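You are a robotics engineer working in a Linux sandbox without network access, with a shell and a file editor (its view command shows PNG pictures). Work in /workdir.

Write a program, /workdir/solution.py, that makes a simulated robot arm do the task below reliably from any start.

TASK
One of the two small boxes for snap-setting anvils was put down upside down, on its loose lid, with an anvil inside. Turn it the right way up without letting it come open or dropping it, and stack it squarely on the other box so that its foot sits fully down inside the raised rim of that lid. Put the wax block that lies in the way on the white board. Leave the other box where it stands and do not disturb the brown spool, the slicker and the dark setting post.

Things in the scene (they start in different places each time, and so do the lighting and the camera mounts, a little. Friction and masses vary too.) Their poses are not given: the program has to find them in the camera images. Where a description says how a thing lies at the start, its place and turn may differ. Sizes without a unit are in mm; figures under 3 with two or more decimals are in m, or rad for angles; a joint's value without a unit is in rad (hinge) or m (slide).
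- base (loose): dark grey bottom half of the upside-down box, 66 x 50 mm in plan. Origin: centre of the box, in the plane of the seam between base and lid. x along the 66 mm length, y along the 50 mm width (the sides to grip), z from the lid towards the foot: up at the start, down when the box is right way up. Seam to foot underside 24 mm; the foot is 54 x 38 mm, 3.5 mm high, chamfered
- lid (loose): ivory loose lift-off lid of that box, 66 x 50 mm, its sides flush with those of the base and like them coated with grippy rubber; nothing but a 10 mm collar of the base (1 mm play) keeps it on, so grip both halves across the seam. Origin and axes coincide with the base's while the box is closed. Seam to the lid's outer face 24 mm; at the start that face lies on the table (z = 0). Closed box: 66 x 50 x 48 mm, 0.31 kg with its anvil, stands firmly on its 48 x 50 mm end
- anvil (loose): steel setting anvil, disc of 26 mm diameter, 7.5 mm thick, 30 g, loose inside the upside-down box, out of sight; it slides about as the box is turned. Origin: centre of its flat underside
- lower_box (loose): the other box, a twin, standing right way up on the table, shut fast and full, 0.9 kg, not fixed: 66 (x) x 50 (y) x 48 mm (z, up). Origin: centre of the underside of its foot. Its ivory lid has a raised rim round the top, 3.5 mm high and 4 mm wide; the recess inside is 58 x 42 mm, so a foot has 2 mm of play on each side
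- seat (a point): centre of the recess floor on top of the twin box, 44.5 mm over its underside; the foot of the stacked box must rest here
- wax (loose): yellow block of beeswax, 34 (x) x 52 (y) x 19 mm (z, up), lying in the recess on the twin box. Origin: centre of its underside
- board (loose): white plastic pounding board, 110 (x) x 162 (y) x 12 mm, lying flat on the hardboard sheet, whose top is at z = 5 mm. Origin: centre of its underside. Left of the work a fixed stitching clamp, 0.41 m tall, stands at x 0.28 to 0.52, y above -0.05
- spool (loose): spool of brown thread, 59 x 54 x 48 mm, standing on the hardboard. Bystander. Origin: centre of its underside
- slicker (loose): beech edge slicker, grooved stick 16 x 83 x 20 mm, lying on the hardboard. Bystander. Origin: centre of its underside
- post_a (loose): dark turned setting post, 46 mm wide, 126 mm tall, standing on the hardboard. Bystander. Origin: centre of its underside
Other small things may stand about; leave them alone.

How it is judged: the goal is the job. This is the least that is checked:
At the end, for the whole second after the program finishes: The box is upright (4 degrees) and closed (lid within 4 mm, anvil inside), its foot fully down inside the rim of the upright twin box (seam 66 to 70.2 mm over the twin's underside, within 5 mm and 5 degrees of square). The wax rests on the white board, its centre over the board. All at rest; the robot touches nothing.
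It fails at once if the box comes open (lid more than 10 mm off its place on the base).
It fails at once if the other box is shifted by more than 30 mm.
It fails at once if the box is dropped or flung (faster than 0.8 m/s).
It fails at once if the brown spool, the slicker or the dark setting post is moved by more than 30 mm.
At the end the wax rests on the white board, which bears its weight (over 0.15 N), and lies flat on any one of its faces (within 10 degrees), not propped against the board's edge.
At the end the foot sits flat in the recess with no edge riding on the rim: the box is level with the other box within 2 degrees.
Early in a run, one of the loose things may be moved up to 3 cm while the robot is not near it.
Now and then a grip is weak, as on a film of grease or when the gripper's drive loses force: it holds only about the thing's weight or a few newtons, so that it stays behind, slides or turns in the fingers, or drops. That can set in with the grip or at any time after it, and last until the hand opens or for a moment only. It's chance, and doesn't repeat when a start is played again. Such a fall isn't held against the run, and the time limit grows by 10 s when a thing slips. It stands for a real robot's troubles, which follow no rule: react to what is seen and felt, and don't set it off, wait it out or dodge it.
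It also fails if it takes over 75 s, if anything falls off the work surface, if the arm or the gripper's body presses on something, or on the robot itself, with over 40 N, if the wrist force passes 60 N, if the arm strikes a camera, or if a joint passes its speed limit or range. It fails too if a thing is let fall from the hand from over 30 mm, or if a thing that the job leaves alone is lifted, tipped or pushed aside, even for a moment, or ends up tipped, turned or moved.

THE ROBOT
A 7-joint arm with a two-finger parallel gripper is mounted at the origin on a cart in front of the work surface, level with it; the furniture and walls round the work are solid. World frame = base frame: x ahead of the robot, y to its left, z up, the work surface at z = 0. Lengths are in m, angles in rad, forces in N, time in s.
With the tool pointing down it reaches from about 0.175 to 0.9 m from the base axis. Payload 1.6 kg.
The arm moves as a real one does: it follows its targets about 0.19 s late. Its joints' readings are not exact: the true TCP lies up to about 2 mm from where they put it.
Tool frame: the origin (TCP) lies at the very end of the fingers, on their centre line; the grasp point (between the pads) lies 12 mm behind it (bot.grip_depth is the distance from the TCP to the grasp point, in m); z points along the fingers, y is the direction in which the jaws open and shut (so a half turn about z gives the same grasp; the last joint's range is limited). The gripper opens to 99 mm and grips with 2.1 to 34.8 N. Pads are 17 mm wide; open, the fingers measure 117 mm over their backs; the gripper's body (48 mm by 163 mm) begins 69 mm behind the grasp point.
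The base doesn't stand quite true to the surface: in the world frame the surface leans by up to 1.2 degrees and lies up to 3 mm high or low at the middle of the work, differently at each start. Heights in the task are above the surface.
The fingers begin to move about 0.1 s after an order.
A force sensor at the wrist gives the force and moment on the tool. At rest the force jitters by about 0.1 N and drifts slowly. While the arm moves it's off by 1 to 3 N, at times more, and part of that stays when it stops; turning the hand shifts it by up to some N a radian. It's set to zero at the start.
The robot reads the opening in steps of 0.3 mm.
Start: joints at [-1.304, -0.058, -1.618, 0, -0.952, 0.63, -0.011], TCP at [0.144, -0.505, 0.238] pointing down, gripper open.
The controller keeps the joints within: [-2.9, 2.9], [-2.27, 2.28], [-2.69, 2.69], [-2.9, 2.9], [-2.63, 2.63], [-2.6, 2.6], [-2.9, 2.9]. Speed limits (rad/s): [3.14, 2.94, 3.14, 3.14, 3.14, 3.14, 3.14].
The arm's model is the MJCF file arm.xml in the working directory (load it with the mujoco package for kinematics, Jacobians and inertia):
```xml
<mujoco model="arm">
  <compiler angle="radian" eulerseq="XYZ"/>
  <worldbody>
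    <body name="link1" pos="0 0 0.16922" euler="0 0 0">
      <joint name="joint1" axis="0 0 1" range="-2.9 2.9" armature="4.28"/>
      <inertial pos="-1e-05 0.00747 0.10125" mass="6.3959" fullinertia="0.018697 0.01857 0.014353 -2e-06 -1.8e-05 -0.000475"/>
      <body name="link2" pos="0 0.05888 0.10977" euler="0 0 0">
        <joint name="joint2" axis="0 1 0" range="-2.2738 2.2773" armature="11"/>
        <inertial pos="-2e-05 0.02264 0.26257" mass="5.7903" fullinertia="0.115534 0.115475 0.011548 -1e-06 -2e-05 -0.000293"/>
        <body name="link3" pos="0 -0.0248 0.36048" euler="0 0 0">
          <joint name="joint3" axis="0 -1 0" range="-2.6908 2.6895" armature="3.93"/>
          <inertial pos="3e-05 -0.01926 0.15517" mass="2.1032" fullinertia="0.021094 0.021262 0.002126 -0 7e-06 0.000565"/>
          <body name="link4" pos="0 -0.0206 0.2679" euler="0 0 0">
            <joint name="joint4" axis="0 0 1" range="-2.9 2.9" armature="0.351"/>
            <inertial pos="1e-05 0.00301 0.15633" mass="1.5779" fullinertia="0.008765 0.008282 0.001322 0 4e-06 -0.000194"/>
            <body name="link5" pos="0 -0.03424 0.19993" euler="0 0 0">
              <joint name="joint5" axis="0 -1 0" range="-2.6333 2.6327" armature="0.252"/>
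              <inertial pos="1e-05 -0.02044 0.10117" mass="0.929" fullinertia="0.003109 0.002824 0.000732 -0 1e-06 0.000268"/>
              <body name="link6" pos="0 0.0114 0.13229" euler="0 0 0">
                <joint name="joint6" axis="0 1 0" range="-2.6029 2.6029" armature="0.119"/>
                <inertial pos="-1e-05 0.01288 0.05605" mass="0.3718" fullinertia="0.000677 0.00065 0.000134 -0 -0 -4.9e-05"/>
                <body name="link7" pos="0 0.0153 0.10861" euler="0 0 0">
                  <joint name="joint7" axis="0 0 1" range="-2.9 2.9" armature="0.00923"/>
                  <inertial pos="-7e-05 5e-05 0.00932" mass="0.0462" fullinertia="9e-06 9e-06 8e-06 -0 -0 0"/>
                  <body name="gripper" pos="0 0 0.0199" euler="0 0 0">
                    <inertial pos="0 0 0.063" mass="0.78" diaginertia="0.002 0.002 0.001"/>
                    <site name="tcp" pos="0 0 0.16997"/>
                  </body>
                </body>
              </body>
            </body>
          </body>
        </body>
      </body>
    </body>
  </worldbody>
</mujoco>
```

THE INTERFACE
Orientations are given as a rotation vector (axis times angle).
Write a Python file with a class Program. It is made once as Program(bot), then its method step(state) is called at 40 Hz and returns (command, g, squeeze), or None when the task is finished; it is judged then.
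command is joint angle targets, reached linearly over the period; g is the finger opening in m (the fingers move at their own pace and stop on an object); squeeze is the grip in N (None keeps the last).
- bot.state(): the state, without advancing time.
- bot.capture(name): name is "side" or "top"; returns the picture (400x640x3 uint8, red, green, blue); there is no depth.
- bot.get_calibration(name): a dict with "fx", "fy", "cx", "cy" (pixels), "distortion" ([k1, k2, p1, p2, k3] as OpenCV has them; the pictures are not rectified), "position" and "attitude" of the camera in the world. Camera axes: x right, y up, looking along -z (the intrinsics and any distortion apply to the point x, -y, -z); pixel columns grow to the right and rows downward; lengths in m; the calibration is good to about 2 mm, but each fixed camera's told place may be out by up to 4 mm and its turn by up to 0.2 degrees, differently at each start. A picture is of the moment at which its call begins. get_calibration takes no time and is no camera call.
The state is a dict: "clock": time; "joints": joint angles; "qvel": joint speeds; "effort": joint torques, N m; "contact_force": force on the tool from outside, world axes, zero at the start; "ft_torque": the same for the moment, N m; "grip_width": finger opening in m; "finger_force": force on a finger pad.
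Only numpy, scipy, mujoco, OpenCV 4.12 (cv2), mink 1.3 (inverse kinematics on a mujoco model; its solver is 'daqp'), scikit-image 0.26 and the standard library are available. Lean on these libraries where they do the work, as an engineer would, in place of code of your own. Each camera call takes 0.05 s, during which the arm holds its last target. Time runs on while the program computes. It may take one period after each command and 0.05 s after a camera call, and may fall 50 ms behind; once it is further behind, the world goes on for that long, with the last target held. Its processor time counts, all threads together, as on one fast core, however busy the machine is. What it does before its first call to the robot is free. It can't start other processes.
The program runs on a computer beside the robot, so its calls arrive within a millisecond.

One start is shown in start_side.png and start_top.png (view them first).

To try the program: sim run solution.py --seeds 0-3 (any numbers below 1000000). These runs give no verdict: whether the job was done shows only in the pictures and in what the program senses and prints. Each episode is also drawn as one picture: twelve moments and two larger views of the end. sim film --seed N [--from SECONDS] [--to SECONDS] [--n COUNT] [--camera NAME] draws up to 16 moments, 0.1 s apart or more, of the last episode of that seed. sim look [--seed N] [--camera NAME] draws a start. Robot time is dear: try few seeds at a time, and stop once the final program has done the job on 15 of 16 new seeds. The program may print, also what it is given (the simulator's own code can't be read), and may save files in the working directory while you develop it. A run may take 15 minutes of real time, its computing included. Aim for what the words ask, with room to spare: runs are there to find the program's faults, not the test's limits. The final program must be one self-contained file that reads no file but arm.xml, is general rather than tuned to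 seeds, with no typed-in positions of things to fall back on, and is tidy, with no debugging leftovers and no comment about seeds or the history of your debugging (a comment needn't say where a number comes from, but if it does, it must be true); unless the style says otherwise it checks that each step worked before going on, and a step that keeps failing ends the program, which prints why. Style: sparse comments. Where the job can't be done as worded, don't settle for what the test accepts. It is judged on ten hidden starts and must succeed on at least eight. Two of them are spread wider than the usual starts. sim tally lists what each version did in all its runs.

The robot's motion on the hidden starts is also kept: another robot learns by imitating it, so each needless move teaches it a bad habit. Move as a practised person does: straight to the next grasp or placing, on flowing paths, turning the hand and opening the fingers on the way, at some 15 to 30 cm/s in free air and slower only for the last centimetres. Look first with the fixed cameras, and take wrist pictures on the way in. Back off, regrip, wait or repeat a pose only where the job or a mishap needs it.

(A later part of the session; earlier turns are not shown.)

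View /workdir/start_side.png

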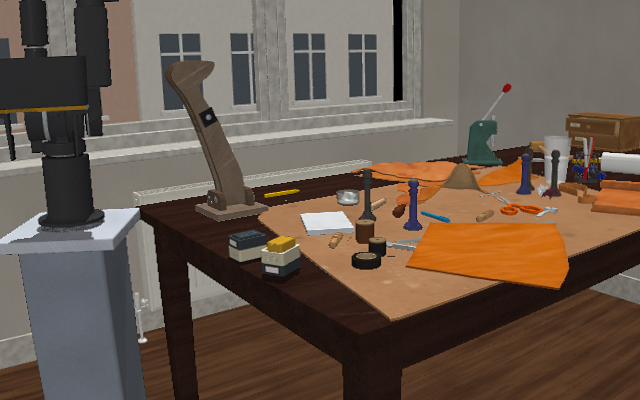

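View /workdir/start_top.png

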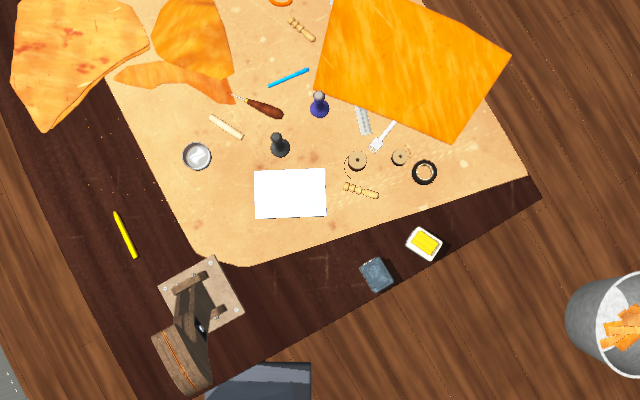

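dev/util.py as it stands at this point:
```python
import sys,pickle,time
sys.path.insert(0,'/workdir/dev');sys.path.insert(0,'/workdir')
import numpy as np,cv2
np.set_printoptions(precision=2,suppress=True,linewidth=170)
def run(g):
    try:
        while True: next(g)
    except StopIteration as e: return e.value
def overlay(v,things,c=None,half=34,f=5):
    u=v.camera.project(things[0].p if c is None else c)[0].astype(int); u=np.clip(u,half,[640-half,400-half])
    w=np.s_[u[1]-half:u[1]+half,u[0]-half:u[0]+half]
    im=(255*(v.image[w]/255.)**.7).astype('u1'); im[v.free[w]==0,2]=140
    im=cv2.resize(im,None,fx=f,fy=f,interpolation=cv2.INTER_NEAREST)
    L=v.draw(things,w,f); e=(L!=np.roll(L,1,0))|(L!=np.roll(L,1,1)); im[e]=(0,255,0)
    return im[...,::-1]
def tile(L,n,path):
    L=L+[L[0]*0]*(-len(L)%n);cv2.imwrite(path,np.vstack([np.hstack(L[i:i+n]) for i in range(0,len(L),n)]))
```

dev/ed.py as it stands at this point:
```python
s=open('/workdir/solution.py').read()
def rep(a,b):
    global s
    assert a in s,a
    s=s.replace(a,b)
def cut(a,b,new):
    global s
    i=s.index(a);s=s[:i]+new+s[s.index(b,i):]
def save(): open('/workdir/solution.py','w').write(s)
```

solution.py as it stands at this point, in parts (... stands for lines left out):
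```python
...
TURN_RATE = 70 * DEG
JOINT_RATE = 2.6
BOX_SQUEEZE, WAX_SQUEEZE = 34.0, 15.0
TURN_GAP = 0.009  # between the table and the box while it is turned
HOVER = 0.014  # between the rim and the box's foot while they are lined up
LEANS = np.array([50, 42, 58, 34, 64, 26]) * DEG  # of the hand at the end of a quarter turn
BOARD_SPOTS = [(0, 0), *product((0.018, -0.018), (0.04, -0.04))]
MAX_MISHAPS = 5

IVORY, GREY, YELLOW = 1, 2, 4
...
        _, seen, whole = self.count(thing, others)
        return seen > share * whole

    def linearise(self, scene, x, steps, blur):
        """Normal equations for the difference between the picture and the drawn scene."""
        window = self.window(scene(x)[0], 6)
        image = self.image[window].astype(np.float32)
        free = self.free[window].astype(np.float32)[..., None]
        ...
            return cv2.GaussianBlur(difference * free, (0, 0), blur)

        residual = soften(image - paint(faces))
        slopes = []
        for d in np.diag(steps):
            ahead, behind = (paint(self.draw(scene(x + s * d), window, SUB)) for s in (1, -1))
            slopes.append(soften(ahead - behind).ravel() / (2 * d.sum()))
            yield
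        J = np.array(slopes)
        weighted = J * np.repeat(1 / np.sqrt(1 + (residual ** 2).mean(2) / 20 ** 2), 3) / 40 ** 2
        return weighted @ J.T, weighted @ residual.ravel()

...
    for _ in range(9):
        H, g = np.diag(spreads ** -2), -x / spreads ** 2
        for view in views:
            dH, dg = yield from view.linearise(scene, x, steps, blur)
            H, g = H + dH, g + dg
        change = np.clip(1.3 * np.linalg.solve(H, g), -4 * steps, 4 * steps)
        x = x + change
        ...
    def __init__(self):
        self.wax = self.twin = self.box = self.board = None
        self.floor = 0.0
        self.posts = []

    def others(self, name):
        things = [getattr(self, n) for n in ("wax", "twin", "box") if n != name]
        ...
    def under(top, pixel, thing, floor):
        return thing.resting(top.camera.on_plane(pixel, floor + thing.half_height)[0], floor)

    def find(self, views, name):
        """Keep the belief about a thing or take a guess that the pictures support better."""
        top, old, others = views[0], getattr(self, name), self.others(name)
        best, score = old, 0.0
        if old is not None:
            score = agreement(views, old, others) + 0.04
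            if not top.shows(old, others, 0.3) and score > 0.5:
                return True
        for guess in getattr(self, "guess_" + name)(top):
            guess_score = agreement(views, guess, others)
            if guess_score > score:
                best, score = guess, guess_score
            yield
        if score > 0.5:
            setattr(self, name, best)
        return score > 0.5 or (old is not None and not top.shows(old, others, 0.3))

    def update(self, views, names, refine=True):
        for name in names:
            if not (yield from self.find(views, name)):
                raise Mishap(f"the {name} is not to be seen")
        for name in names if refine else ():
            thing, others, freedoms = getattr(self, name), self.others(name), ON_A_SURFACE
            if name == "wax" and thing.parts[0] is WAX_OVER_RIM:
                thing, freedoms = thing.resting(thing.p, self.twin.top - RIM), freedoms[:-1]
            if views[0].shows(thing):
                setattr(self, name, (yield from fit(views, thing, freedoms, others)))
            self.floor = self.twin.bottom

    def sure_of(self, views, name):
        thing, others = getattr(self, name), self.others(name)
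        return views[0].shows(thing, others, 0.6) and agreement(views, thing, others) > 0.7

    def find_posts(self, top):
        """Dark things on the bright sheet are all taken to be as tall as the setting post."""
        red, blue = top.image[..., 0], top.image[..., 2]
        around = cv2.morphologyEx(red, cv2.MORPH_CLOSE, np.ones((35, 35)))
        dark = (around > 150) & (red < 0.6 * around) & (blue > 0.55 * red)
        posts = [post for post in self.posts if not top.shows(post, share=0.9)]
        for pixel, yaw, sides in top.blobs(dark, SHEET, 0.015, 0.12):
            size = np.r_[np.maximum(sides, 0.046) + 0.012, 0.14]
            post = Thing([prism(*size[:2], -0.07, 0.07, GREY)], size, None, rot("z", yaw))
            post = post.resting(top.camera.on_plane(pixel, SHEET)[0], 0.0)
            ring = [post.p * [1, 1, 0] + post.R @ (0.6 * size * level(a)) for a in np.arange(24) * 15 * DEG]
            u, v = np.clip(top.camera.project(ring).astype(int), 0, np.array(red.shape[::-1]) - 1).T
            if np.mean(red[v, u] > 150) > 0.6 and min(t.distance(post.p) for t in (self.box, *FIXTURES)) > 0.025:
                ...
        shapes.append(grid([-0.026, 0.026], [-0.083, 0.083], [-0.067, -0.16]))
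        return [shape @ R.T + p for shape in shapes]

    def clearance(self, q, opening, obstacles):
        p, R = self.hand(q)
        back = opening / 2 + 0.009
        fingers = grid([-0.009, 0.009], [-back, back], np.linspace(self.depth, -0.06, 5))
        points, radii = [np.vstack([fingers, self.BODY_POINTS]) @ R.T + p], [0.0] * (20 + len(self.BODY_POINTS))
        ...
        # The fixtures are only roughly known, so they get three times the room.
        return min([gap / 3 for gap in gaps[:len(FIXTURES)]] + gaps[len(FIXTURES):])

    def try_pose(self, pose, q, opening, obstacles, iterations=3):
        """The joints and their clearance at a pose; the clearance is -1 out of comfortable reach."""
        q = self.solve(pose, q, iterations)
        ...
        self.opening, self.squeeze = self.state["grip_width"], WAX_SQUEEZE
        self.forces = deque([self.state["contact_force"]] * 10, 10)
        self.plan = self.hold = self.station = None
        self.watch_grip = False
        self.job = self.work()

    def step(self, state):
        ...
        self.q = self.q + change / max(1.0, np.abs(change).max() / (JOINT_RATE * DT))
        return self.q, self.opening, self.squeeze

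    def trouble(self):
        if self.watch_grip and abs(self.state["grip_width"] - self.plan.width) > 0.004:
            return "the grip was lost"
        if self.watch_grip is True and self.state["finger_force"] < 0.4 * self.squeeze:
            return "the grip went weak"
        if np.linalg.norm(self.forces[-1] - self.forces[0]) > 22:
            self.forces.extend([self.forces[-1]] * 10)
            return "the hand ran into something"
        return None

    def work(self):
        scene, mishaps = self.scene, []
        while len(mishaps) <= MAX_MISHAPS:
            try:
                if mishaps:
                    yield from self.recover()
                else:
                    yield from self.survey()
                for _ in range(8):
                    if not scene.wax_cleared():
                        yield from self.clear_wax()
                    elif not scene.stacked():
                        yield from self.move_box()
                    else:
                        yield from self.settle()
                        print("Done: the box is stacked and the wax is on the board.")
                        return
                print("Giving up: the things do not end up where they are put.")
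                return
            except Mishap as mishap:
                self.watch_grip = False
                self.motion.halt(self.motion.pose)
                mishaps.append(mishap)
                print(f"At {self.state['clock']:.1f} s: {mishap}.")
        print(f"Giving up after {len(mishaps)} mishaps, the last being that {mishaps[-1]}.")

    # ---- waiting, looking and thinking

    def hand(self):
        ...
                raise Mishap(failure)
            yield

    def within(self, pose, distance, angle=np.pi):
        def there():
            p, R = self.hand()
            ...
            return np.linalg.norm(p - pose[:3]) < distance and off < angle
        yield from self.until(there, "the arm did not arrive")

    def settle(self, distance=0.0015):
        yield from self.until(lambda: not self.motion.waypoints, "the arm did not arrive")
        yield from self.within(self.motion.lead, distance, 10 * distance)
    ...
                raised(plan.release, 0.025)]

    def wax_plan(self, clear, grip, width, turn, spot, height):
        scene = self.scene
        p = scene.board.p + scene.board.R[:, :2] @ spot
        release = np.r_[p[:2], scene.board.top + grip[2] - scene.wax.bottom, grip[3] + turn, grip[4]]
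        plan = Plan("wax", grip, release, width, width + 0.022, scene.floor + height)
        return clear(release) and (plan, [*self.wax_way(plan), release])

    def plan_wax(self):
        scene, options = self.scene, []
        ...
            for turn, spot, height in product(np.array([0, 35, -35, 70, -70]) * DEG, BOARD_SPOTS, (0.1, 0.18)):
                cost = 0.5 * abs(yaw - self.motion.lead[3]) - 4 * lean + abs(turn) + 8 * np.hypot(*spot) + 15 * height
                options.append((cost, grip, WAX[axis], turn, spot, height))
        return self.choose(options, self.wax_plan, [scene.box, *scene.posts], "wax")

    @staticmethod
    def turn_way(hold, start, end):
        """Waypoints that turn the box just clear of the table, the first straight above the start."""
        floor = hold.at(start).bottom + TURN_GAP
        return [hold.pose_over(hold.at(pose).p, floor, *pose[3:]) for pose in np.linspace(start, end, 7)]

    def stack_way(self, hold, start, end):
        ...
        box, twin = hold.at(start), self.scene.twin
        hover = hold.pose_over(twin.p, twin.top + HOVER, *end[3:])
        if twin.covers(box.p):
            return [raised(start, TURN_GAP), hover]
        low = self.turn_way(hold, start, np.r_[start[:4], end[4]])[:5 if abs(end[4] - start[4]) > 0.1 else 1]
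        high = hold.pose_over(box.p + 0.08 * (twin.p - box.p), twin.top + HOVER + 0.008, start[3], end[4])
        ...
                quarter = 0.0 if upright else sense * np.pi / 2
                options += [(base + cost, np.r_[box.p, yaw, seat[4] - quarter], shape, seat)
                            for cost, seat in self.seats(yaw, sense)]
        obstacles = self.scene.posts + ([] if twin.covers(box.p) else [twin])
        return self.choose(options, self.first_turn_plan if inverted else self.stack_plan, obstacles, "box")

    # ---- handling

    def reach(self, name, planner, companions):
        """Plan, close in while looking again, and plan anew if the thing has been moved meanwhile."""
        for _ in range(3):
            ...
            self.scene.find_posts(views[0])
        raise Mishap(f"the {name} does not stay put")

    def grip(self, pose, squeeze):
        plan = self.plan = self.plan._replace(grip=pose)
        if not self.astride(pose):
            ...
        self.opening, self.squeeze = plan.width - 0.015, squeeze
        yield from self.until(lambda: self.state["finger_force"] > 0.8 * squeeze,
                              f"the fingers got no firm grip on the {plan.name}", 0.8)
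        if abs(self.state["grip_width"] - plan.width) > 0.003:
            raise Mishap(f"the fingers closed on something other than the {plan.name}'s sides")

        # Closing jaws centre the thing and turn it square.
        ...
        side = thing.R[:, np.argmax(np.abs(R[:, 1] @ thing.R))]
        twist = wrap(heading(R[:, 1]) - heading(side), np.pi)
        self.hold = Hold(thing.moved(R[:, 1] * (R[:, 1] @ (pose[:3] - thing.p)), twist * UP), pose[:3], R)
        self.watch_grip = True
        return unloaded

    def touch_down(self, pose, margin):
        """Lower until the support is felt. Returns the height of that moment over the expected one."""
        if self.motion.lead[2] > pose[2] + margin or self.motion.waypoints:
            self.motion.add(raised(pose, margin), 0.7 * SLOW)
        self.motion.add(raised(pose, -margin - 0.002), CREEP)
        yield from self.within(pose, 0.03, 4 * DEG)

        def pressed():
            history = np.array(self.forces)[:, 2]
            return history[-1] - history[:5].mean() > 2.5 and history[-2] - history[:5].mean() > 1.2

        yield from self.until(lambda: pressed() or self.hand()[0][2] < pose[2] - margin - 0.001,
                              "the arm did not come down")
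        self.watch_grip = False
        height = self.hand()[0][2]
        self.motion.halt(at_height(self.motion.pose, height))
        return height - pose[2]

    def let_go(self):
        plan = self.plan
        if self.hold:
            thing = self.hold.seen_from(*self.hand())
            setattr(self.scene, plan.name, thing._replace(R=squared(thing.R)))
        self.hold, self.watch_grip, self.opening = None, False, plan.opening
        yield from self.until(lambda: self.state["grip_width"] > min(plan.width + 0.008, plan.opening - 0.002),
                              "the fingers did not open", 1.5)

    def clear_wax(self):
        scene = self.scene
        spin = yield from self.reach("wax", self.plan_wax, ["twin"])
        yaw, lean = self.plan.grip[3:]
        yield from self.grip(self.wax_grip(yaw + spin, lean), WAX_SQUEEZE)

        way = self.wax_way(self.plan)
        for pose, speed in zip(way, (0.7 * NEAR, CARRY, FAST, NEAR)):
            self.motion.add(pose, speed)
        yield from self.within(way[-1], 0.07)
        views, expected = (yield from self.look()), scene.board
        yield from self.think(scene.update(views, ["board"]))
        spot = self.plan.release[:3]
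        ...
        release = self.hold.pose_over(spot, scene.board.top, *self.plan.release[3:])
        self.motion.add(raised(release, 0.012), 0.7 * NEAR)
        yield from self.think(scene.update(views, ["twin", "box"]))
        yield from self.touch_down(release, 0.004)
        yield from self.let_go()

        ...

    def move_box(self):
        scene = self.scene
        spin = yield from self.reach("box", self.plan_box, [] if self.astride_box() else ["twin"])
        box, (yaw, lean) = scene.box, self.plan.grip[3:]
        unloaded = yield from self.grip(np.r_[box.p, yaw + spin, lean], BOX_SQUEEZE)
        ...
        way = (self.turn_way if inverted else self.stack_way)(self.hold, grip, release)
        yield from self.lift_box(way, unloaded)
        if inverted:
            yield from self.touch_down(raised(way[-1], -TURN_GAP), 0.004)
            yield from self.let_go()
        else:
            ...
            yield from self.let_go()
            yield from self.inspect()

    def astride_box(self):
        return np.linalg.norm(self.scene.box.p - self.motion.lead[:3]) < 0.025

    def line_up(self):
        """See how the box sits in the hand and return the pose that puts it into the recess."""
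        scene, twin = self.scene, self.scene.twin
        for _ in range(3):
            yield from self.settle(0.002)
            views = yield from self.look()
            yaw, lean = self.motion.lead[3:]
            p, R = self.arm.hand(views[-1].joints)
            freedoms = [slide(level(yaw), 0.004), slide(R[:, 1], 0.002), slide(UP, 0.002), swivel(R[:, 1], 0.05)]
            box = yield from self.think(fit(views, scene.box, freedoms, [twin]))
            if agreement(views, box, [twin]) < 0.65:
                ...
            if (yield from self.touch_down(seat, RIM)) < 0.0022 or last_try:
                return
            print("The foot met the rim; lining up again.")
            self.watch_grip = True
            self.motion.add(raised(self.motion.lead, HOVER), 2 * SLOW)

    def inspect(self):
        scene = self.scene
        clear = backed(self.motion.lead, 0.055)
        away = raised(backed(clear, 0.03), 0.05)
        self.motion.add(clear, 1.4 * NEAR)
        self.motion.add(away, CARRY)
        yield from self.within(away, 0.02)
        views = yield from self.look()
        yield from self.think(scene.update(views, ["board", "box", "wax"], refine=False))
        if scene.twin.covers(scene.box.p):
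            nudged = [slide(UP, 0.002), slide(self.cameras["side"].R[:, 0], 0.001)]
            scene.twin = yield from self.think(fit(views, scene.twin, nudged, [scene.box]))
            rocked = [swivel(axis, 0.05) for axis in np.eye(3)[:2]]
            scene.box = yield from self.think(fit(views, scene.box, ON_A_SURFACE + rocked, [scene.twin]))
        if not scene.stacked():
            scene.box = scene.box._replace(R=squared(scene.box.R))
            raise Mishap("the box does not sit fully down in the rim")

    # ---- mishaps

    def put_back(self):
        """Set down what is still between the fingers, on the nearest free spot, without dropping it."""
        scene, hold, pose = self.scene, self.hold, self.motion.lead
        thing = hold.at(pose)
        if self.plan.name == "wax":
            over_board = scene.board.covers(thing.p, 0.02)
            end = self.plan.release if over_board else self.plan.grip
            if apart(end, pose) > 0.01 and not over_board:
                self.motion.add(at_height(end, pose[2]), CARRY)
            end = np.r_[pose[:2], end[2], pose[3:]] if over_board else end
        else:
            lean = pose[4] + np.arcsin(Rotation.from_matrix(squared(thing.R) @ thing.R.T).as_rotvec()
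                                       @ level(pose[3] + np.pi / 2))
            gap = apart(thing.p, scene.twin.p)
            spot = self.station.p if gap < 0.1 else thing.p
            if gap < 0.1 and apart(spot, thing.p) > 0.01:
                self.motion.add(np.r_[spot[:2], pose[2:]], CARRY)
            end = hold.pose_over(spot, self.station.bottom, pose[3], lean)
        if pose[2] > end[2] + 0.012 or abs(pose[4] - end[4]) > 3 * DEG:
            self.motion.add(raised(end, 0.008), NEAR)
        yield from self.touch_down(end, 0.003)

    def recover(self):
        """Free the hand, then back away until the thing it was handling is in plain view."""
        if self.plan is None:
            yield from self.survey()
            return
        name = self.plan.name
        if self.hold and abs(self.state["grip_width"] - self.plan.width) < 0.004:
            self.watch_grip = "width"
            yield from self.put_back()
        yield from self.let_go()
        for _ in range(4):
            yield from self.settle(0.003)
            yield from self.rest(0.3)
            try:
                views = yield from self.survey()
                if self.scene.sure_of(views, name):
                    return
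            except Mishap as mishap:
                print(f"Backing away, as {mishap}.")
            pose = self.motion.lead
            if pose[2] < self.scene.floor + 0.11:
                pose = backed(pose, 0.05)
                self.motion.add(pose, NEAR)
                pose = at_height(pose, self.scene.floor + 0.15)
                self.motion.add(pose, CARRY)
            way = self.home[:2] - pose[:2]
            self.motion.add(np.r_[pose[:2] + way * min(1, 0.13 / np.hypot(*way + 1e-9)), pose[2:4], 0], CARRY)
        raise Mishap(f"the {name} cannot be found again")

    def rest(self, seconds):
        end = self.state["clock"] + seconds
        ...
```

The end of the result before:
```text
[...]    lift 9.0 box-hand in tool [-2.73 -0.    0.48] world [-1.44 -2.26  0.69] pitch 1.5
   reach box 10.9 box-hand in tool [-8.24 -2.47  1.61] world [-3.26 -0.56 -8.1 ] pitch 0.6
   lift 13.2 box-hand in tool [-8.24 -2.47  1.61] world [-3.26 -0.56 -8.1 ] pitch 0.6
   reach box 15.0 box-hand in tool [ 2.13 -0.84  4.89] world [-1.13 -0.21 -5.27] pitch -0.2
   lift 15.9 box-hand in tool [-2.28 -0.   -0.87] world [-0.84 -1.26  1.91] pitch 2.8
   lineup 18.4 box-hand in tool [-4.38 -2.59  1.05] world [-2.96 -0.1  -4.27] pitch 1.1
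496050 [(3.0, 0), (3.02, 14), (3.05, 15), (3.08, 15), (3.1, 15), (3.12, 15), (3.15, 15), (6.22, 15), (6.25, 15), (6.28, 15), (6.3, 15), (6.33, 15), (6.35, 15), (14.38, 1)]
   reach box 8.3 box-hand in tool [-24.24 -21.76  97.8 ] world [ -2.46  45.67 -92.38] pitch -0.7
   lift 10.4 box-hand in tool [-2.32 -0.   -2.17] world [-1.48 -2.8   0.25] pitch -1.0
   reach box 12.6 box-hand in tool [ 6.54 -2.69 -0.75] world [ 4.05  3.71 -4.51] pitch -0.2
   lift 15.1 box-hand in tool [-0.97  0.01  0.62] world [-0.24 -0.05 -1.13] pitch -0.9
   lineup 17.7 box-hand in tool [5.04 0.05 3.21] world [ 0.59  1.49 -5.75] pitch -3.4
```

```bash
cd /workdir; cat > dev/tw.py <<'E'
from util import *
from solution import *
T=[]
for tag in sys.argv[1:]:
  log,shots=pickle.load(open(f'/workdir/dev/run_{tag}.pkl','rb'));print(tag)
  for what,t,views,sc in shots[1:]:
    if len(views)<2 or what=='end':continue
    tw=sc['twin'];o=[sc['wax'],sc['box']]
    if what!='lineup':
        f=run(fit(views,tw,ON_A_SURFACE,o));g=run(fit(views[:1],tw,ON_A_SURFACE[:3],o))
        print('  ',what,round(t,1),tw.p*1e3,(f.p-tw.p)*1e3,(g.p-tw.p)*1e3,[round(v.count(tw,o)[1]/v.count(tw,o)[2],2) for v in views])
    T+=[overlay(v,[tw]+o,half=28,f=7) for v in views]
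tile(T[:12],4,'/tmp/a.png')
E
python dev/tw.py 501075 488061 496050 516017
```

View /tmp/a.png

```text
501075
   reach wax 2.3 [ 478.7  -201.46   26.55] [-0.04 -0.1   1.4 ] [-0.09  0.04  0.  ] [np.float64(0.47), np.float64(0.5)]
   board 4.5 [ 478.7  -201.46   26.55] [-0.38  1.44 -3.51] [-3.08  3.13  0.  ] [np.float64(0.04), np.float64(0.64)]
   reach box 7.1 [ 478.7  -201.46   26.55] [-0.07 -0.1  14.14] [-0.81 -0.17  0.  ] [np.float64(0.16), np.float64(0.67)]
   reach box 10.9 [ 478.7  -201.46   26.55] [ 0.46 -0.35 19.15] [0.12 0.11 0.  ] [np.float64(1.02), np.float64(0.0)]
   lift 13.2 [ 478.7  -201.46   26.55] [ 0.46 -0.35 19.15] [0.12 0.11 0.  ] [np.float64(1.02), np.float64(0.0)]
   survey 14.7 [ 478.7  -201.46   26.55] [-0.72  1.29 -3.06] [-0.62  0.93  0.  ] [np.float64(0.35), np.float64(0.21)]
   reach box 15.0 [ 478.7  -201.46   26.55] [-0.67  1.33 -3.16] [-0.61  0.93  0.  ] [np.float64(0.35), np.float64(0.21)]
488061
   reach wax 2.3 [ 496.63 -216.25   22.51] [-0.01  0.01 -0.04] [-0.18 -0.    0.  ] [np.float64(0.48), np.float64(0.88)]
   board 4.8 [ 496.63 -216.25   22.51] [  2.62 -16.14   5.32] [0. 0. 0.] [np.float64(0.0), np.float64(1.02)]
   reach box 8.2 [ 496.55 -216.33   21.73] [ 0.01 -0.02 -0.03] [-0.29 -0.11  0.  ] [np.float64(1.03), np.float64(1.02)]
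   reach box 11.9 [ 496.55 -216.33   21.73] [-0.35 -0.24 12.4 ] [-0.34 -0.12  0.  ] [np.float64(1.03), np.float64(0.0)]
496050
   reach wax 2.0 [ 503.83 -365.43   23.42] [-0.    0.16  0.01] [0.04 0.05 0.  ] [np.float64(0.49), np.float64(0.85)]
   board 4.8 [ 503.83 -365.43   23.42] [ -2.38  15.86 -10.16] [ 1.06 -0.33  0.  ] [np.float64(0.0), np.float64(1.02)]
   reach box 8.3 [ 504.66 -365.68   22.94] [-0.05  0.05  0.01] [0.09 0.04 0.  ] [np.float64(0.7), np.float64(1.01)]
   reach box 12.6 [ 504.66 -365.68   22.94] [-0.89  0.16  0.21] [-0.8   0.17  0.  ] [np.float64(1.03), np.float64(1.01)]
516017
   reach wax 2.1 [ 531.57 -416.95   28.39] [-0.02 -0.4   0.24] [ 0.04 -0.49  0.  ] [np.float64(0.49), np.float64(0.85)]
   board 5.0 [ 531.49 -417.42   28.1 ] [-0.01  0.02 -0.01] [ 0.07 -0.02  0.  ] [np.float64(1.02), np.float64(1.02)]
   reach box 8.4 [ 531.49 -417.36   28.09] [ 0.01 -0.    0.01] [0.07 0.05 0.  ] [np.float64(1.02), np.float64(1.02)]
   lift 10.2 [ 531.49 -417.36   28.09] [ 0.01 -0.    0.01] [0.07 0.05 0.  ] [np.float64(1.02), np.float64(1.02)]
   survey 11.5 [ 531.49 -417.36   28.11] [ 0.   -0.01  0.01] [0.07 0.04 0.  ] [np.float64(1.02), np.float64(1.02)]
   reach box 11.9 [ 531.49 -417.36   28.11] [ 0.01 -0.    0.  ] [0.07 0.04 0.  ] [np.float64(1.02), np.float64(1.02)]
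   reach box 15.4 [ 531.49 -417.36   28.11] [-0.   -0.14  0.02] [ 0.09 -0.16  0.  ] [np.float64(1.02), np.float64(1.02)]
   lift 17.3 [ 531.49 -417.36   28.11] [-0.   -0.14  0.02] [ 0.09 -0.16  0.  ] [np.float64(1.02), np.float64(1.02)]
   survey 18.6 [ 531.54 -417.35   28.06] [-0.03  0.    0.01] [0.05 0.02 0.  ] [np.float64(1.02), np.float64(1.02)]
   reach box 18.8 [ 531.54 -417.35   28.06] [-0.01  0.02  0.01] [0.04 0.01 0.  ] [np.float64(1.02), np.float64(1.02)]
```

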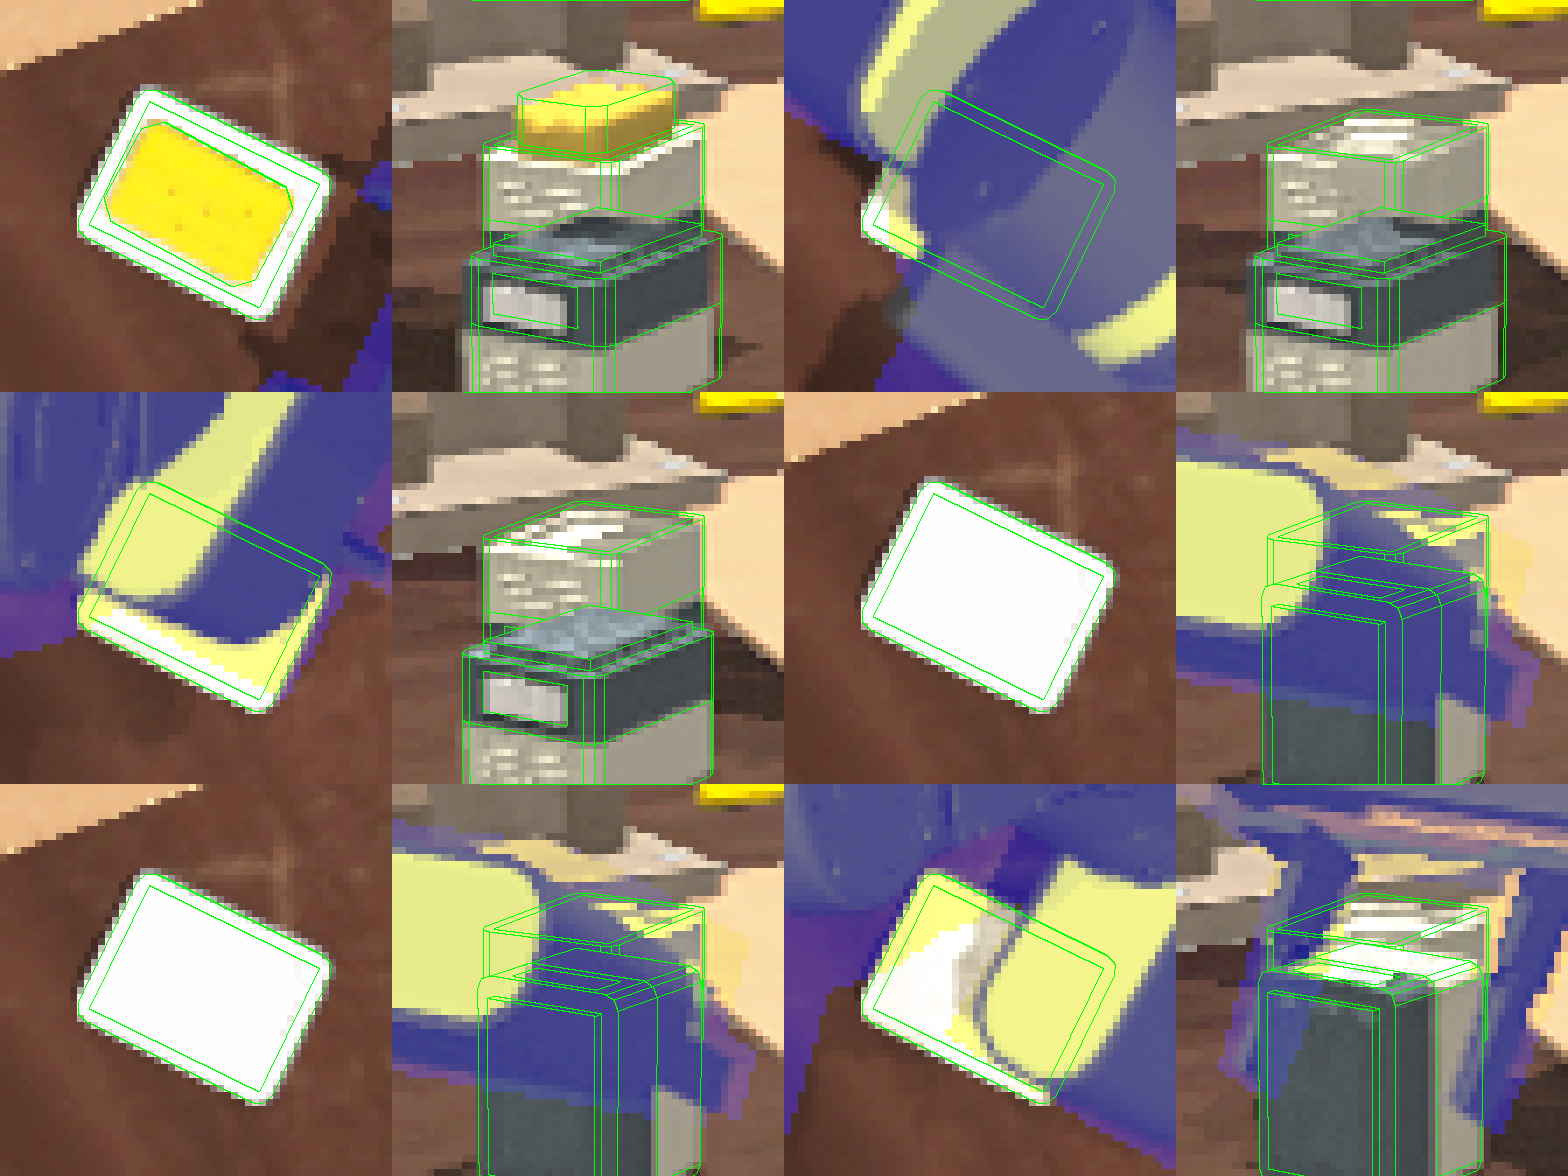

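```bash
cd /workdir/dev; python - <<'E'
from ed import *
cut("def fit(","    x, blur =",'''def fit(views, thing, freedoms, others=(), riders=()):
    """Move a thing along the freedoms, each with its likely spread, until it matches the pictures."""
    axes, spreads = map(np.array, zip(*freedoms))
    steps = np.where(axes[:, :3].any(1), 0.001, 0.03)

    def scene(x):
        shift, turn = np.split(x @ axes, 2)
        return [t.moved(shift, turn) for t in (thing, *riders)] + list(others)

''')
rep('''            dH, dg = yield from view.linearise(scene, x, steps, blur)
''','''            # A camera has no say in the distance along its own line of sight.
            sight = thing.p - view.camera.position
            across = np.abs(axes[:, :3] @ sight) < 0.9 * np.linalg.norm(sight)
            dH, dg = yield from view.linearise(scene, x, steps * across, blur)
''')
rep('''        slopes = []
        for d in np.diag(steps):
            ahead, behind = (paint(self.draw(scene(x + s * d), window, SUB)) for s in (1, -1))
            slopes.append(soften(ahead - behind).ravel() / (2 * d.sum()))
            yield
        J = np.array(slopes)
''','''        J = np.zeros((len(x), residual.size), np.float32)
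        for i in np.flatnonzero(steps):
            step = np.diag(steps)[i]
            ahead, behind = (paint(self.draw(scene(x + s * step), window, SUB)) for s in (1, -1))
            J[i] = soften(ahead - behind).ravel() / (2 * steps[i])
            yield
''')
rep("self.window(scene(x)[0], 6)","self.window(scene(x)[0], 8)")
rep('''    def linearise(''','''    def follow(self, thing, others):
        """The thing slid level to where its colours match best, if that is clearly elsewhere."""
        window = self.window(thing, 18)
        materials = np.array([0] + [part.material for part in thing.parts for _ in part.faces])
        drawn = materials[self.draw([thing], window, 3)[1::3, 1::3]][16:-16, 16:-16]
        if min(drawn.shape) < 5:
            return thing
        visible = self.free[window] * (self.draw(others, window, 1) == 0 if others else 1)
        score = sum(cv2.matchTemplate(np.float32(np.where(self.material[window] & m, 1, -1) * visible),
                                      np.float32(drawn == m), cv2.TM_CCORR) for m in np.unique(drawn)[1:])
        _, best, _, place = cv2.minMaxLoc(score)
        if best - score[16, 16] < 0.2 * np.count_nonzero(drawn):
            return thing
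        return thing._replace(p=self.camera.on_plane(self.camera.project(thing.p) + place - 16, thing.p[2])[0])

    def linearise(''')
cut("    def find(self","    def sure_of",'''    def find(self, views, name):
        """Keep the belief about a thing or take a guess that the pictures support better."""
        top, old, others = views[0], getattr(self, name), self.others(name)
        guesses = list(getattr(self, "guess_" + name)(top))
        best, score = old, 0.0
        if old is not None:
            score = agreement(views, old, others) + 0.04
            if not top.shows(old, others, 0.3) and score > 0.5:
                return True
            guesses.append(top.follow(old, others))
        for guess in guesses:
            guess_score = agreement(views, guess, others)
            if guess_score > score:
                best, score = guess, guess_score
            yield
        if score > 0.5 and best is not old:
            setattr(self, name, best)
            self.measured.discard(name)
        return score > 0.5 or (old is not None and not top.shows(old, others, 0.3))

    def refine(self, views, name):
        thing, others, freedoms, riders = getattr(self, name), self.others(name), ON_A_SURFACE, []
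        if not views[0].shows(thing, share=0.93 if name == "twin" and name in self.measured else 0.45):
            return
        if self.wax.parts[0] is WAX_OVER_RIM:
            self.wax = self.wax.resting(self.wax.p, self.twin.top - RIM)
            if name == "wax":
                thing, freedoms = self.wax, freedoms[:-1]
            elif name == "twin":
                others, riders = [self.box], [self.wax]
        setattr(self, name, (yield from fit(views, thing, freedoms, others, riders)))
        self.measured.add(name)
        self.floor = self.twin.bottom

    def update(self, views, names, refine=True):
        for name in names:
            if not (yield from self.find(views, name)):
                raise Mishap(f"the {name} is not to be seen")
        for name in names if refine else ():
            yield from self.refine(views, name)

''')
rep("        self.posts = []\n","        self.posts, self.measured = [], set()\n")
rep('''    def clearance(self, q, opening, obstacles):
''','''    def clearance(self, q, opening, obstacles):
        """The least gap to (boxes, posts); posts and fixtures are only roughly known and get thrice the room."""
''')
cut("        gaps = [","    def try_pose",'''        boxes, posts = obstacles
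        return min((thing.distance(points) - radii).min() / factor
                   for things, factor in ((boxes, 1), (posts + FIXTURES, 3)) for thing in things)

''')
rep("0.046) + 0.012, 0.14]","0.046), 0.135]");rep("(0.6 * size * level(a))","(0.75 * size * level(a))")
rep("[scene.box, *scene.posts]","([scene.box], scene.posts)")
rep("obstacles = self.scene.posts + ([] if twin.covers(box.p) else [twin])","obstacles = [] if twin.covers(box.p) else [twin], self.scene.posts")
# turning
rep('''        floor = hold.at(start).bottom + TURN_GAP
        return [hold.pose_over(hold.at(pose).p, floor, *pose[3:]) for pose in np.linspace(start, end, 7)]''','''        floors = hold.at(start).bottom + np.linspace(*TURN_GAPS, 7)
        return [hold.pose_over(hold.at(pose).p, floor, *pose[3:])
                for pose, floor in zip(np.linspace(start, end, 7), floors)]''')
rep("TURN_GAP = 0.009  # between the table and the box while it is turned","TURN_GAPS = 0.009, 0.014  # between the table and the box at the start and the end of a turn")
rep("raised(start, TURN_GAP)","raised(start, TURN_GAPS[0])")
rep("self.touch_down(raised(way[-1], -TURN_GAP), 0.004)","self.touch_down(raised(way[-1], -TURN_GAPS[1]), 0.006)")
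rep("HOVER = 0.014","HOVER = 0.016")
# state
rep("        self.watch_grip = False\n        self.job","        self.watch_width = self.watch_force = self.seated = False\n        self.job")
cut("    def trouble","    # ---- waiting",'''    def trouble(self):
        if self.watch_width and not self.holding():
            return f"the {self.plan.name} slipped out of the fingers"
        if self.watch_force and self.state["finger_force"] < 0.6 * self.squeeze:
            return f"the grip on the {self.plan.name} went weak"
        if self.motion.waypoints and np.linalg.norm(self.forces[-1] - self.forces[0]) > 25:
            self.forces.extend([self.forces[-1]] * 10)
            return "the hand ran into something"
        return None

    def holding(self):
        return abs(self.state["grip_width"] - self.plan.width) < 0.0035

    def work(self):
        mishaps = []
        while len(mishaps) <= MAX_MISHAPS:
            try:
                yield from self.recover() if mishaps and self.plan else self.survey()
                for _ in range(MAX_MOVES):
                    if not self.scene.wax_cleared():
                        yield from self.clear_wax()
                    elif not self.seated:
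                        yield from self.move_box()
                    else:
                        yield from self.settle(0.003)
                        print("Done: the box is stacked and the wax is on the board.")
                        return
                print("Giving up: the things do not stay where they are put.")
                return
            except Mishap as mishap:
                self.watch_width = self.watch_force = False
                self.motion.halt(self.motion.pose)
                mishaps.append(mishap)
                print(f"At {self.state['clock']:.1f} s: {mishap}.")
        print(f"Giving up after {len(mishaps)} mishaps, the last being that {mishaps[-1]}.")

''')
rep("MAX_MISHAPS = 5","MAX_MISHAPS, MAX_MOVES = 7, 7")
cut("    def reach(self","    def grip(self",'''    def reach(self, name, planner):
        """Plan, close in while looking again, and plan anew if the thing has moved. Returns its change of yaw."""
        for _ in range(3):
            yield from self.think(planner())
            plan, expected = self.plan, getattr(self.scene, name)
            way = self.way_in(plan)
            for pose in way[:-1]:
                self.motion.add(pose, FAST, 1.4 * TURN_RATE)
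            self.motion.add(way[-1], NEAR)
            self.opening = plan.opening
            if len(way) > 1:
                yield from self.within(way[-1], 0.07, 12 * DEG)
            views = yield from self.look()
            if not self.calibrated:
                yield from self.think(self.calibrate(views))
            names = ["box", "twin", "wax"] if name == "wax" else ["box", "twin"]
            yield from self.think(self.scene.update(views, names))
            self.scene.find_posts(views[0])
            thing = getattr(self.scene, name)
            axis = np.argmin(np.abs(expected.R[2]))
            spin = wrap(heading(thing.R[:, axis]) - heading(expected.R[:, axis]), np.pi)
            same_rest = np.allclose(np.abs(thing.R[2]), np.abs(expected.R[2]), atol=0.2)
            same_lid = name == "wax" or thing.R[:, 2] @ expected.R[:, 2] > 0.9
            if same_rest and same_lid and apart(thing.p, expected.p) < 0.014 and abs(spin) < 12 * DEG:
                return spin
        raise Mishap(f"the {name} does not stay put")

''')
rep('self.plan_wax, ["twin"])','self.plan_wax)');rep('self.plan_box, [] if self.astride_box() else ["twin"])','self.plan_box)')
cut("    def astride_box","    def line_up","")
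rep('''        if abs(self.state["grip_width"] - plan.width) > 0.003:
            raise''','''        if not self.holding():
            raise''')
rep("        self.watch_grip = True\n        return unloaded","        self.watch_width = self.watch_force = True\n        return unloaded")
cut("    def touch_down","    def let_go",'''    def touch_down(self, pose, margin):
        """Lower until the support is felt. Returns the height of that moment over the expected one."""
        if self.motion.waypoints or self.motion.lead[2] > pose[2] + margin:
            self.motion.add(raised(pose, margin), 0.7 * SLOW)
        self.motion.add(raised(pose, -0.007), CREEP)
        yield from self.until(lambda: self.near(pose, 0.03, 15 * DEG), "the arm did not arrive")

        def down():
            rise = np.array(self.forces)[:, 2]
            rise -= rise[:5].mean()
            # The force reading drifts while the hand is still turning.
            threshold = 2.5 if self.near(pose, 0.03, 3 * DEG) else 6.0
            return (rise[-1] > threshold and rise[-2] > 1.2) or self.hand()[0][2] < pose[2] - 0.0055

        yield from self.until(down, "the arm did not come down")
        self.watch_width = self.watch_force = False
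        height = self.hand()[0][2]
        self.motion.halt(at_height(self.motion.pose, height - 0.0005))
        return height - pose[2]

''')
cut("    def within(","    def settle",'''    def near(self, pose, distance, angle):
        p, R = self.hand()
        return (np.linalg.norm(p - pose[:3]) < distance
                and Rotation.from_matrix(R.T @ hand_attitude(pose)).magnitude() < angle)

    def within(self, pose, distance, angle=np.pi):
        yield from self.until(lambda: self.near(pose, distance, angle), "the arm did not arrive")

    def rest(self, seconds):
        end = self.state["clock"] + seconds
        while self.state["clock"] < end:
            yield

''')
rep('yield from self.until(lambda: self.near(pose, 0.03, 15 * DEG), "the arm did not arrive")','yield from self.within(pose, 0.03, 15 * DEG)')
rep("self.hold, self.watch_grip, self.opening = None, False, plan.opening","self.hold, self.opening = None, plan.opening")
cut("        yield from self.within(way[-1], 0.07)\n","        yield from self.touch_down(release",'''        # Once the wax is under way, a weak grip is no reason to turn back.
        yield from self.until(lambda: self.hand()[0][2] > way[0][2], "the arm did not rise")
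        self.watch_force = False

        yield from self.within(way[-1], 0.07)
        views = yield from self.look()
        yield from self.think(scene.update(views, ["board"]))
        board, room = scene.board, BOARD / 2 - 0.036
        spot = board.p + board.R[:, :2] @ np.clip((self.plan.release[:3] - board.p) @ board.R[:, :2], -room[:2], room[:2])
        release = self.hold.pose_over(spot, board.top, *self.plan.release[3:])
        self.motion.add(raised(release, 0.012), 0.7 * NEAR)
''')
rep("self.touch_down(release, 0.004)","self.touch_down(release, 0.005)")
rep('''        scene, twin = self.scene, self.scene.twin
        for _ in range(3):
            yield from self.settle(0.002)
            views = yield from self.look()
''','''        scene = self.scene
        for _ in range(3):
            yield from self.settle(0.002)
            views = yield from self.look()
            twin = scene.twin = yield from self.think(fit(views[1:], scene.twin, [slide(UP, 0.002)], [scene.box]))
''')
rep("slide(UP, 0.002), swivel(R[:, 1], 0.05)]","slide(UP, 0.003), swivel(R[:, 1], 0.05)]")
rep("            self.watch_grip = True\n            self.motion.add(raised(self","            self.watch_width = self.watch_force = True\n            self.motion.add(raised(self")
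s=open('/dev/null').read() if False else __import__('ed').s
import ed
ed.s=ed.s[:ed.s.index("    def inspect(self)")]+'''    def inspect(self):
        """Withdraw from the stack and see whether the box is seated."""
        scene = self.scene
        if self.motion.lead[2] < scene.box.top + 0.03:
            clear = backed(self.motion.lead, 0.055)
            away = raised(backed(clear, 0.03), 0.05)
            self.motion.add(clear, 1.4 * NEAR)
            self.motion.add(away, CARRY)
            yield from self.within(away, 0.02)
        views = yield from self.look()
        yield from self.think(scene.update(views, ["board", "box", "wax"], refine=False))
        if scene.twin.covers(scene.box.p):
            nudged = [slide(UP, 0.002), slide(self.cameras["side"].R[:, 0], 0.001)]
            scene.twin = yield from self.think(fit(views[1:], scene.twin, nudged, [scene.box]))
            rocked = [swivel(axis, 0.05) for axis in np.eye(3)[:2]]
            scene.box = yield from self.think(fit(views, scene.box, ON_A_SURFACE + rocked, [scene.twin]))
        self.seated = scene.stacked()
        if not self.seated:
            print("The box does not sit fully down in the rim.")
            scene.box = scene.box._replace(R=squared(scene.box.R))

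    # ---- mishaps

    def put_back(self):
        """Set down what is still between the fingers, flat and on the nearest spot known to be free."""
        scene, pose = self.scene, self.motion.lead
        thing = self.hold.at(pose)
        if self.plan.name == "wax":
            over_board = scene.board.covers(thing.p, 0.02)
            end = at_height(pose, self.plan.release[2]) if over_board else self.plan.grip
        else:
            tilt = Rotation.from_matrix(squared(thing.R) @ thing.R.T).as_rotvec() @ hand_attitude(pose)[:, 1]
            gap = apart(thing.p, scene.twin.p)
            if gap < 0.008:
                spot, floor = scene.twin.p, scene.twin.top - RIM
            else:
                spot, floor = self.station.p if gap < 0.09 else thing.p, self.station.bottom
            end = self.hold.pose_over(spot, floor, pose[3], pose[4] + tilt)
        if apart(end, pose) > 0.02:
            self.motion.add(at_height(end, pose[2]), CARRY)
        if pose[2] > end[2] + 0.014 or abs(pose[4] - end[4]) > 5 * DEG:
            self.motion.add(raised(end, 0.014), NEAR)
        self.watch_width = True
        yield from self.touch_down(end, 0.009)

    def recover(self):
        """Free the hand, then back away only as far as it takes to see the thing it was handling."""
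        scene, name = self.scene, self.plan.name
        if self.hold and self.holding():
            yield from self.put_back()
        yield from self.let_go()
        for _ in range(5):
            yield from self.settle(0.003)
            yield from self.rest(0.2)
            try:
                if scene.sure_of((yield from self.survey()), name):
                    if name == "box" and scene.twin.covers(scene.box.p):
                        yield from self.inspect()
                    return
            except Mishap as mishap:
                print(f"Backing away, as {mishap}.")
            pose = self.motion.lead
            if pose[2] < scene.floor + 0.14:
                pose = backed(pose, 0.05)
                self.motion.add(pose, NEAR)
                pose = at_height(pose, max(pose[2], scene.floor + 0.16))
                self.motion.add(pose, CARRY)
            way = self.home[:2] - pose[:2]
            self.motion.add(np.r_[pose[:2] + way * 0.13 / max(0.13, np.hypot(*way)), pose[2:4], 0], CARRY)
        raise Mishap(f"the {name} cannot be found again")
'''
save()
E
grep -n watch_grip ../solution.py; cat > replay.py <<'E'
from util import *
from solution import *
for tag in sys.argv[1:]:
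  log,shots=pickle.load(open(f'/workdir/dev/run_{tag}.pkl','rb'));print(tag)
  sc=Scene();sc.__dict__.update(shots[0][3])
  for what,t,views,b in shots[1:]:
    t0=time.process_time()
    if what=='reach wax': run(sc.update(views,['box','twin','wax']))
    elif what=='board': sc.wax=b['wax'];run(sc.update(views,['board']))
    elif what=='reach box': sc.wax=b['wax'];sc.box=b['box'];run(sc.update(views,['box','twin']))
    else: continue
    print('  ',what,sc.twin.p*1e3,sc.box.p*1e3,sc.board.p*1e3,round(time.process_time()-t0,2))
  b=shots[-1][3];print('   end twin',b['twin'].p*1e3, 'wax',b['wax'].p*1e3)
  views=shots[-1][2];run(sc.update(views,['board']));print('   end board',sc.board.p*1e3)
E
cd ..; python dev/replay.py 501075 488061 496050 516017
```

```text
501075
   reach wax [ 478.93 -201.35   24.71] [ 484.4  -325.93   24.  ] [ 640.57 -149.4    11.  ] 0.08
   board [ 478.93 -201.35   24.71] [ 484.4  -325.93   24.  ] [ 623.34 -154.46   12.33] 0.08
   reach box [ 478.93 -201.35   24.71] [ 481.44 -323.1    21.47] [ 623.34 -154.46   12.33] 0.07
   reach box [ 479.06 -201.55   35.82] [ 480.94 -326.82   28.33] [ 623.34 -154.46   12.33] 0.14
   reach box [ 479.06 -201.55   35.82] [ 479.86 -326.89   30.62] [ 623.34 -154.46   12.33] 0.08
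   end twin [ 480.24 -201.59   23.22] wax [ 638.98 -148.74   28.47]
   end board [ 623.44 -154.61   10.25]
488061
   reach wax [ 496.62 -216.18   22.18] [ 520.79 -432.68   17.95] [ 669.98 -107.84   11.  ] 0.18
   board [ 496.62 -216.18   22.18] [ 520.79 -432.68   17.95] [642.52 -94.57  12.96] 0.04
   reach box [ 496.54 -216.34   21.65] [ 520.73 -432.78   18.08] [642.52 -94.57  12.96] 0.08
   reach box [ 496.24 -216.38   21.65] [ 514.68 -436.13   26.03] [642.52 -94.57  12.96] 0.09
   end twin [ 498.18 -216.44   22.13] wax [642.83 -94.6   27.99]
   end board [643.4  -93.84   6.92]
496050
   reach wax [ 503.79 -365.39   23.29] [ 420.38 -220.17   23.21] [636.49 -91.37  11.  ] 0.18
   board [ 503.79 -365.39   23.29] [ 420.38 -220.17   23.21] [652.46 -85.12   8.97] 0.04
   reach box [ 503.79 -365.39   23.29] [ 420.76 -219.3    22.96] [652.46 -85.12   8.97] 0.07
   reach box [ 503.79 -365.58   23.12] [ 424.21 -219.69   32.98] [652.46 -85.12   8.97] 0.07
   end twin [ 503.45 -365.56   23.45] wax [636.67 -91.13  25.11]
   end board [652.46 -85.12   8.97]
516017
   reach wax [ 531.52 -417.63   28.29] [ 422.62 -174.97   30.45] [ 710.11 -123.98   11.  ] 0.18
   board [ 531.52 -417.63   28.29] [ 422.62 -174.97   30.45] [ 732.15 -123.74   14.8 ] 0.05
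   reach box [ 531.48 -417.37   28.04] [ 422.59 -174.79   30.33] [ 732.15 -123.74   14.8 ] 0.08
   reach box [ 531.46 -417.36   28.1 ] [ 422.39 -174.05   30.3 ] [ 732.15 -123.74   14.8 ] 0.08
   reach box [ 531.52 -417.56   28.1 ] [ 470.28 -272.82   38.53] [ 732.15 -123.74   14.8 ] 0.07
   reach box [ 531.48 -417.35   28.02] [ 470.68 -273.06   38.74] [ 732.15 -123.74   14.8 ] 0.07
   end twin [ 531.76 -417.37   28.42] wax [ 711.06 -123.31   29.87]
   end board [ 732.15 -123.74   14.8 ]
```

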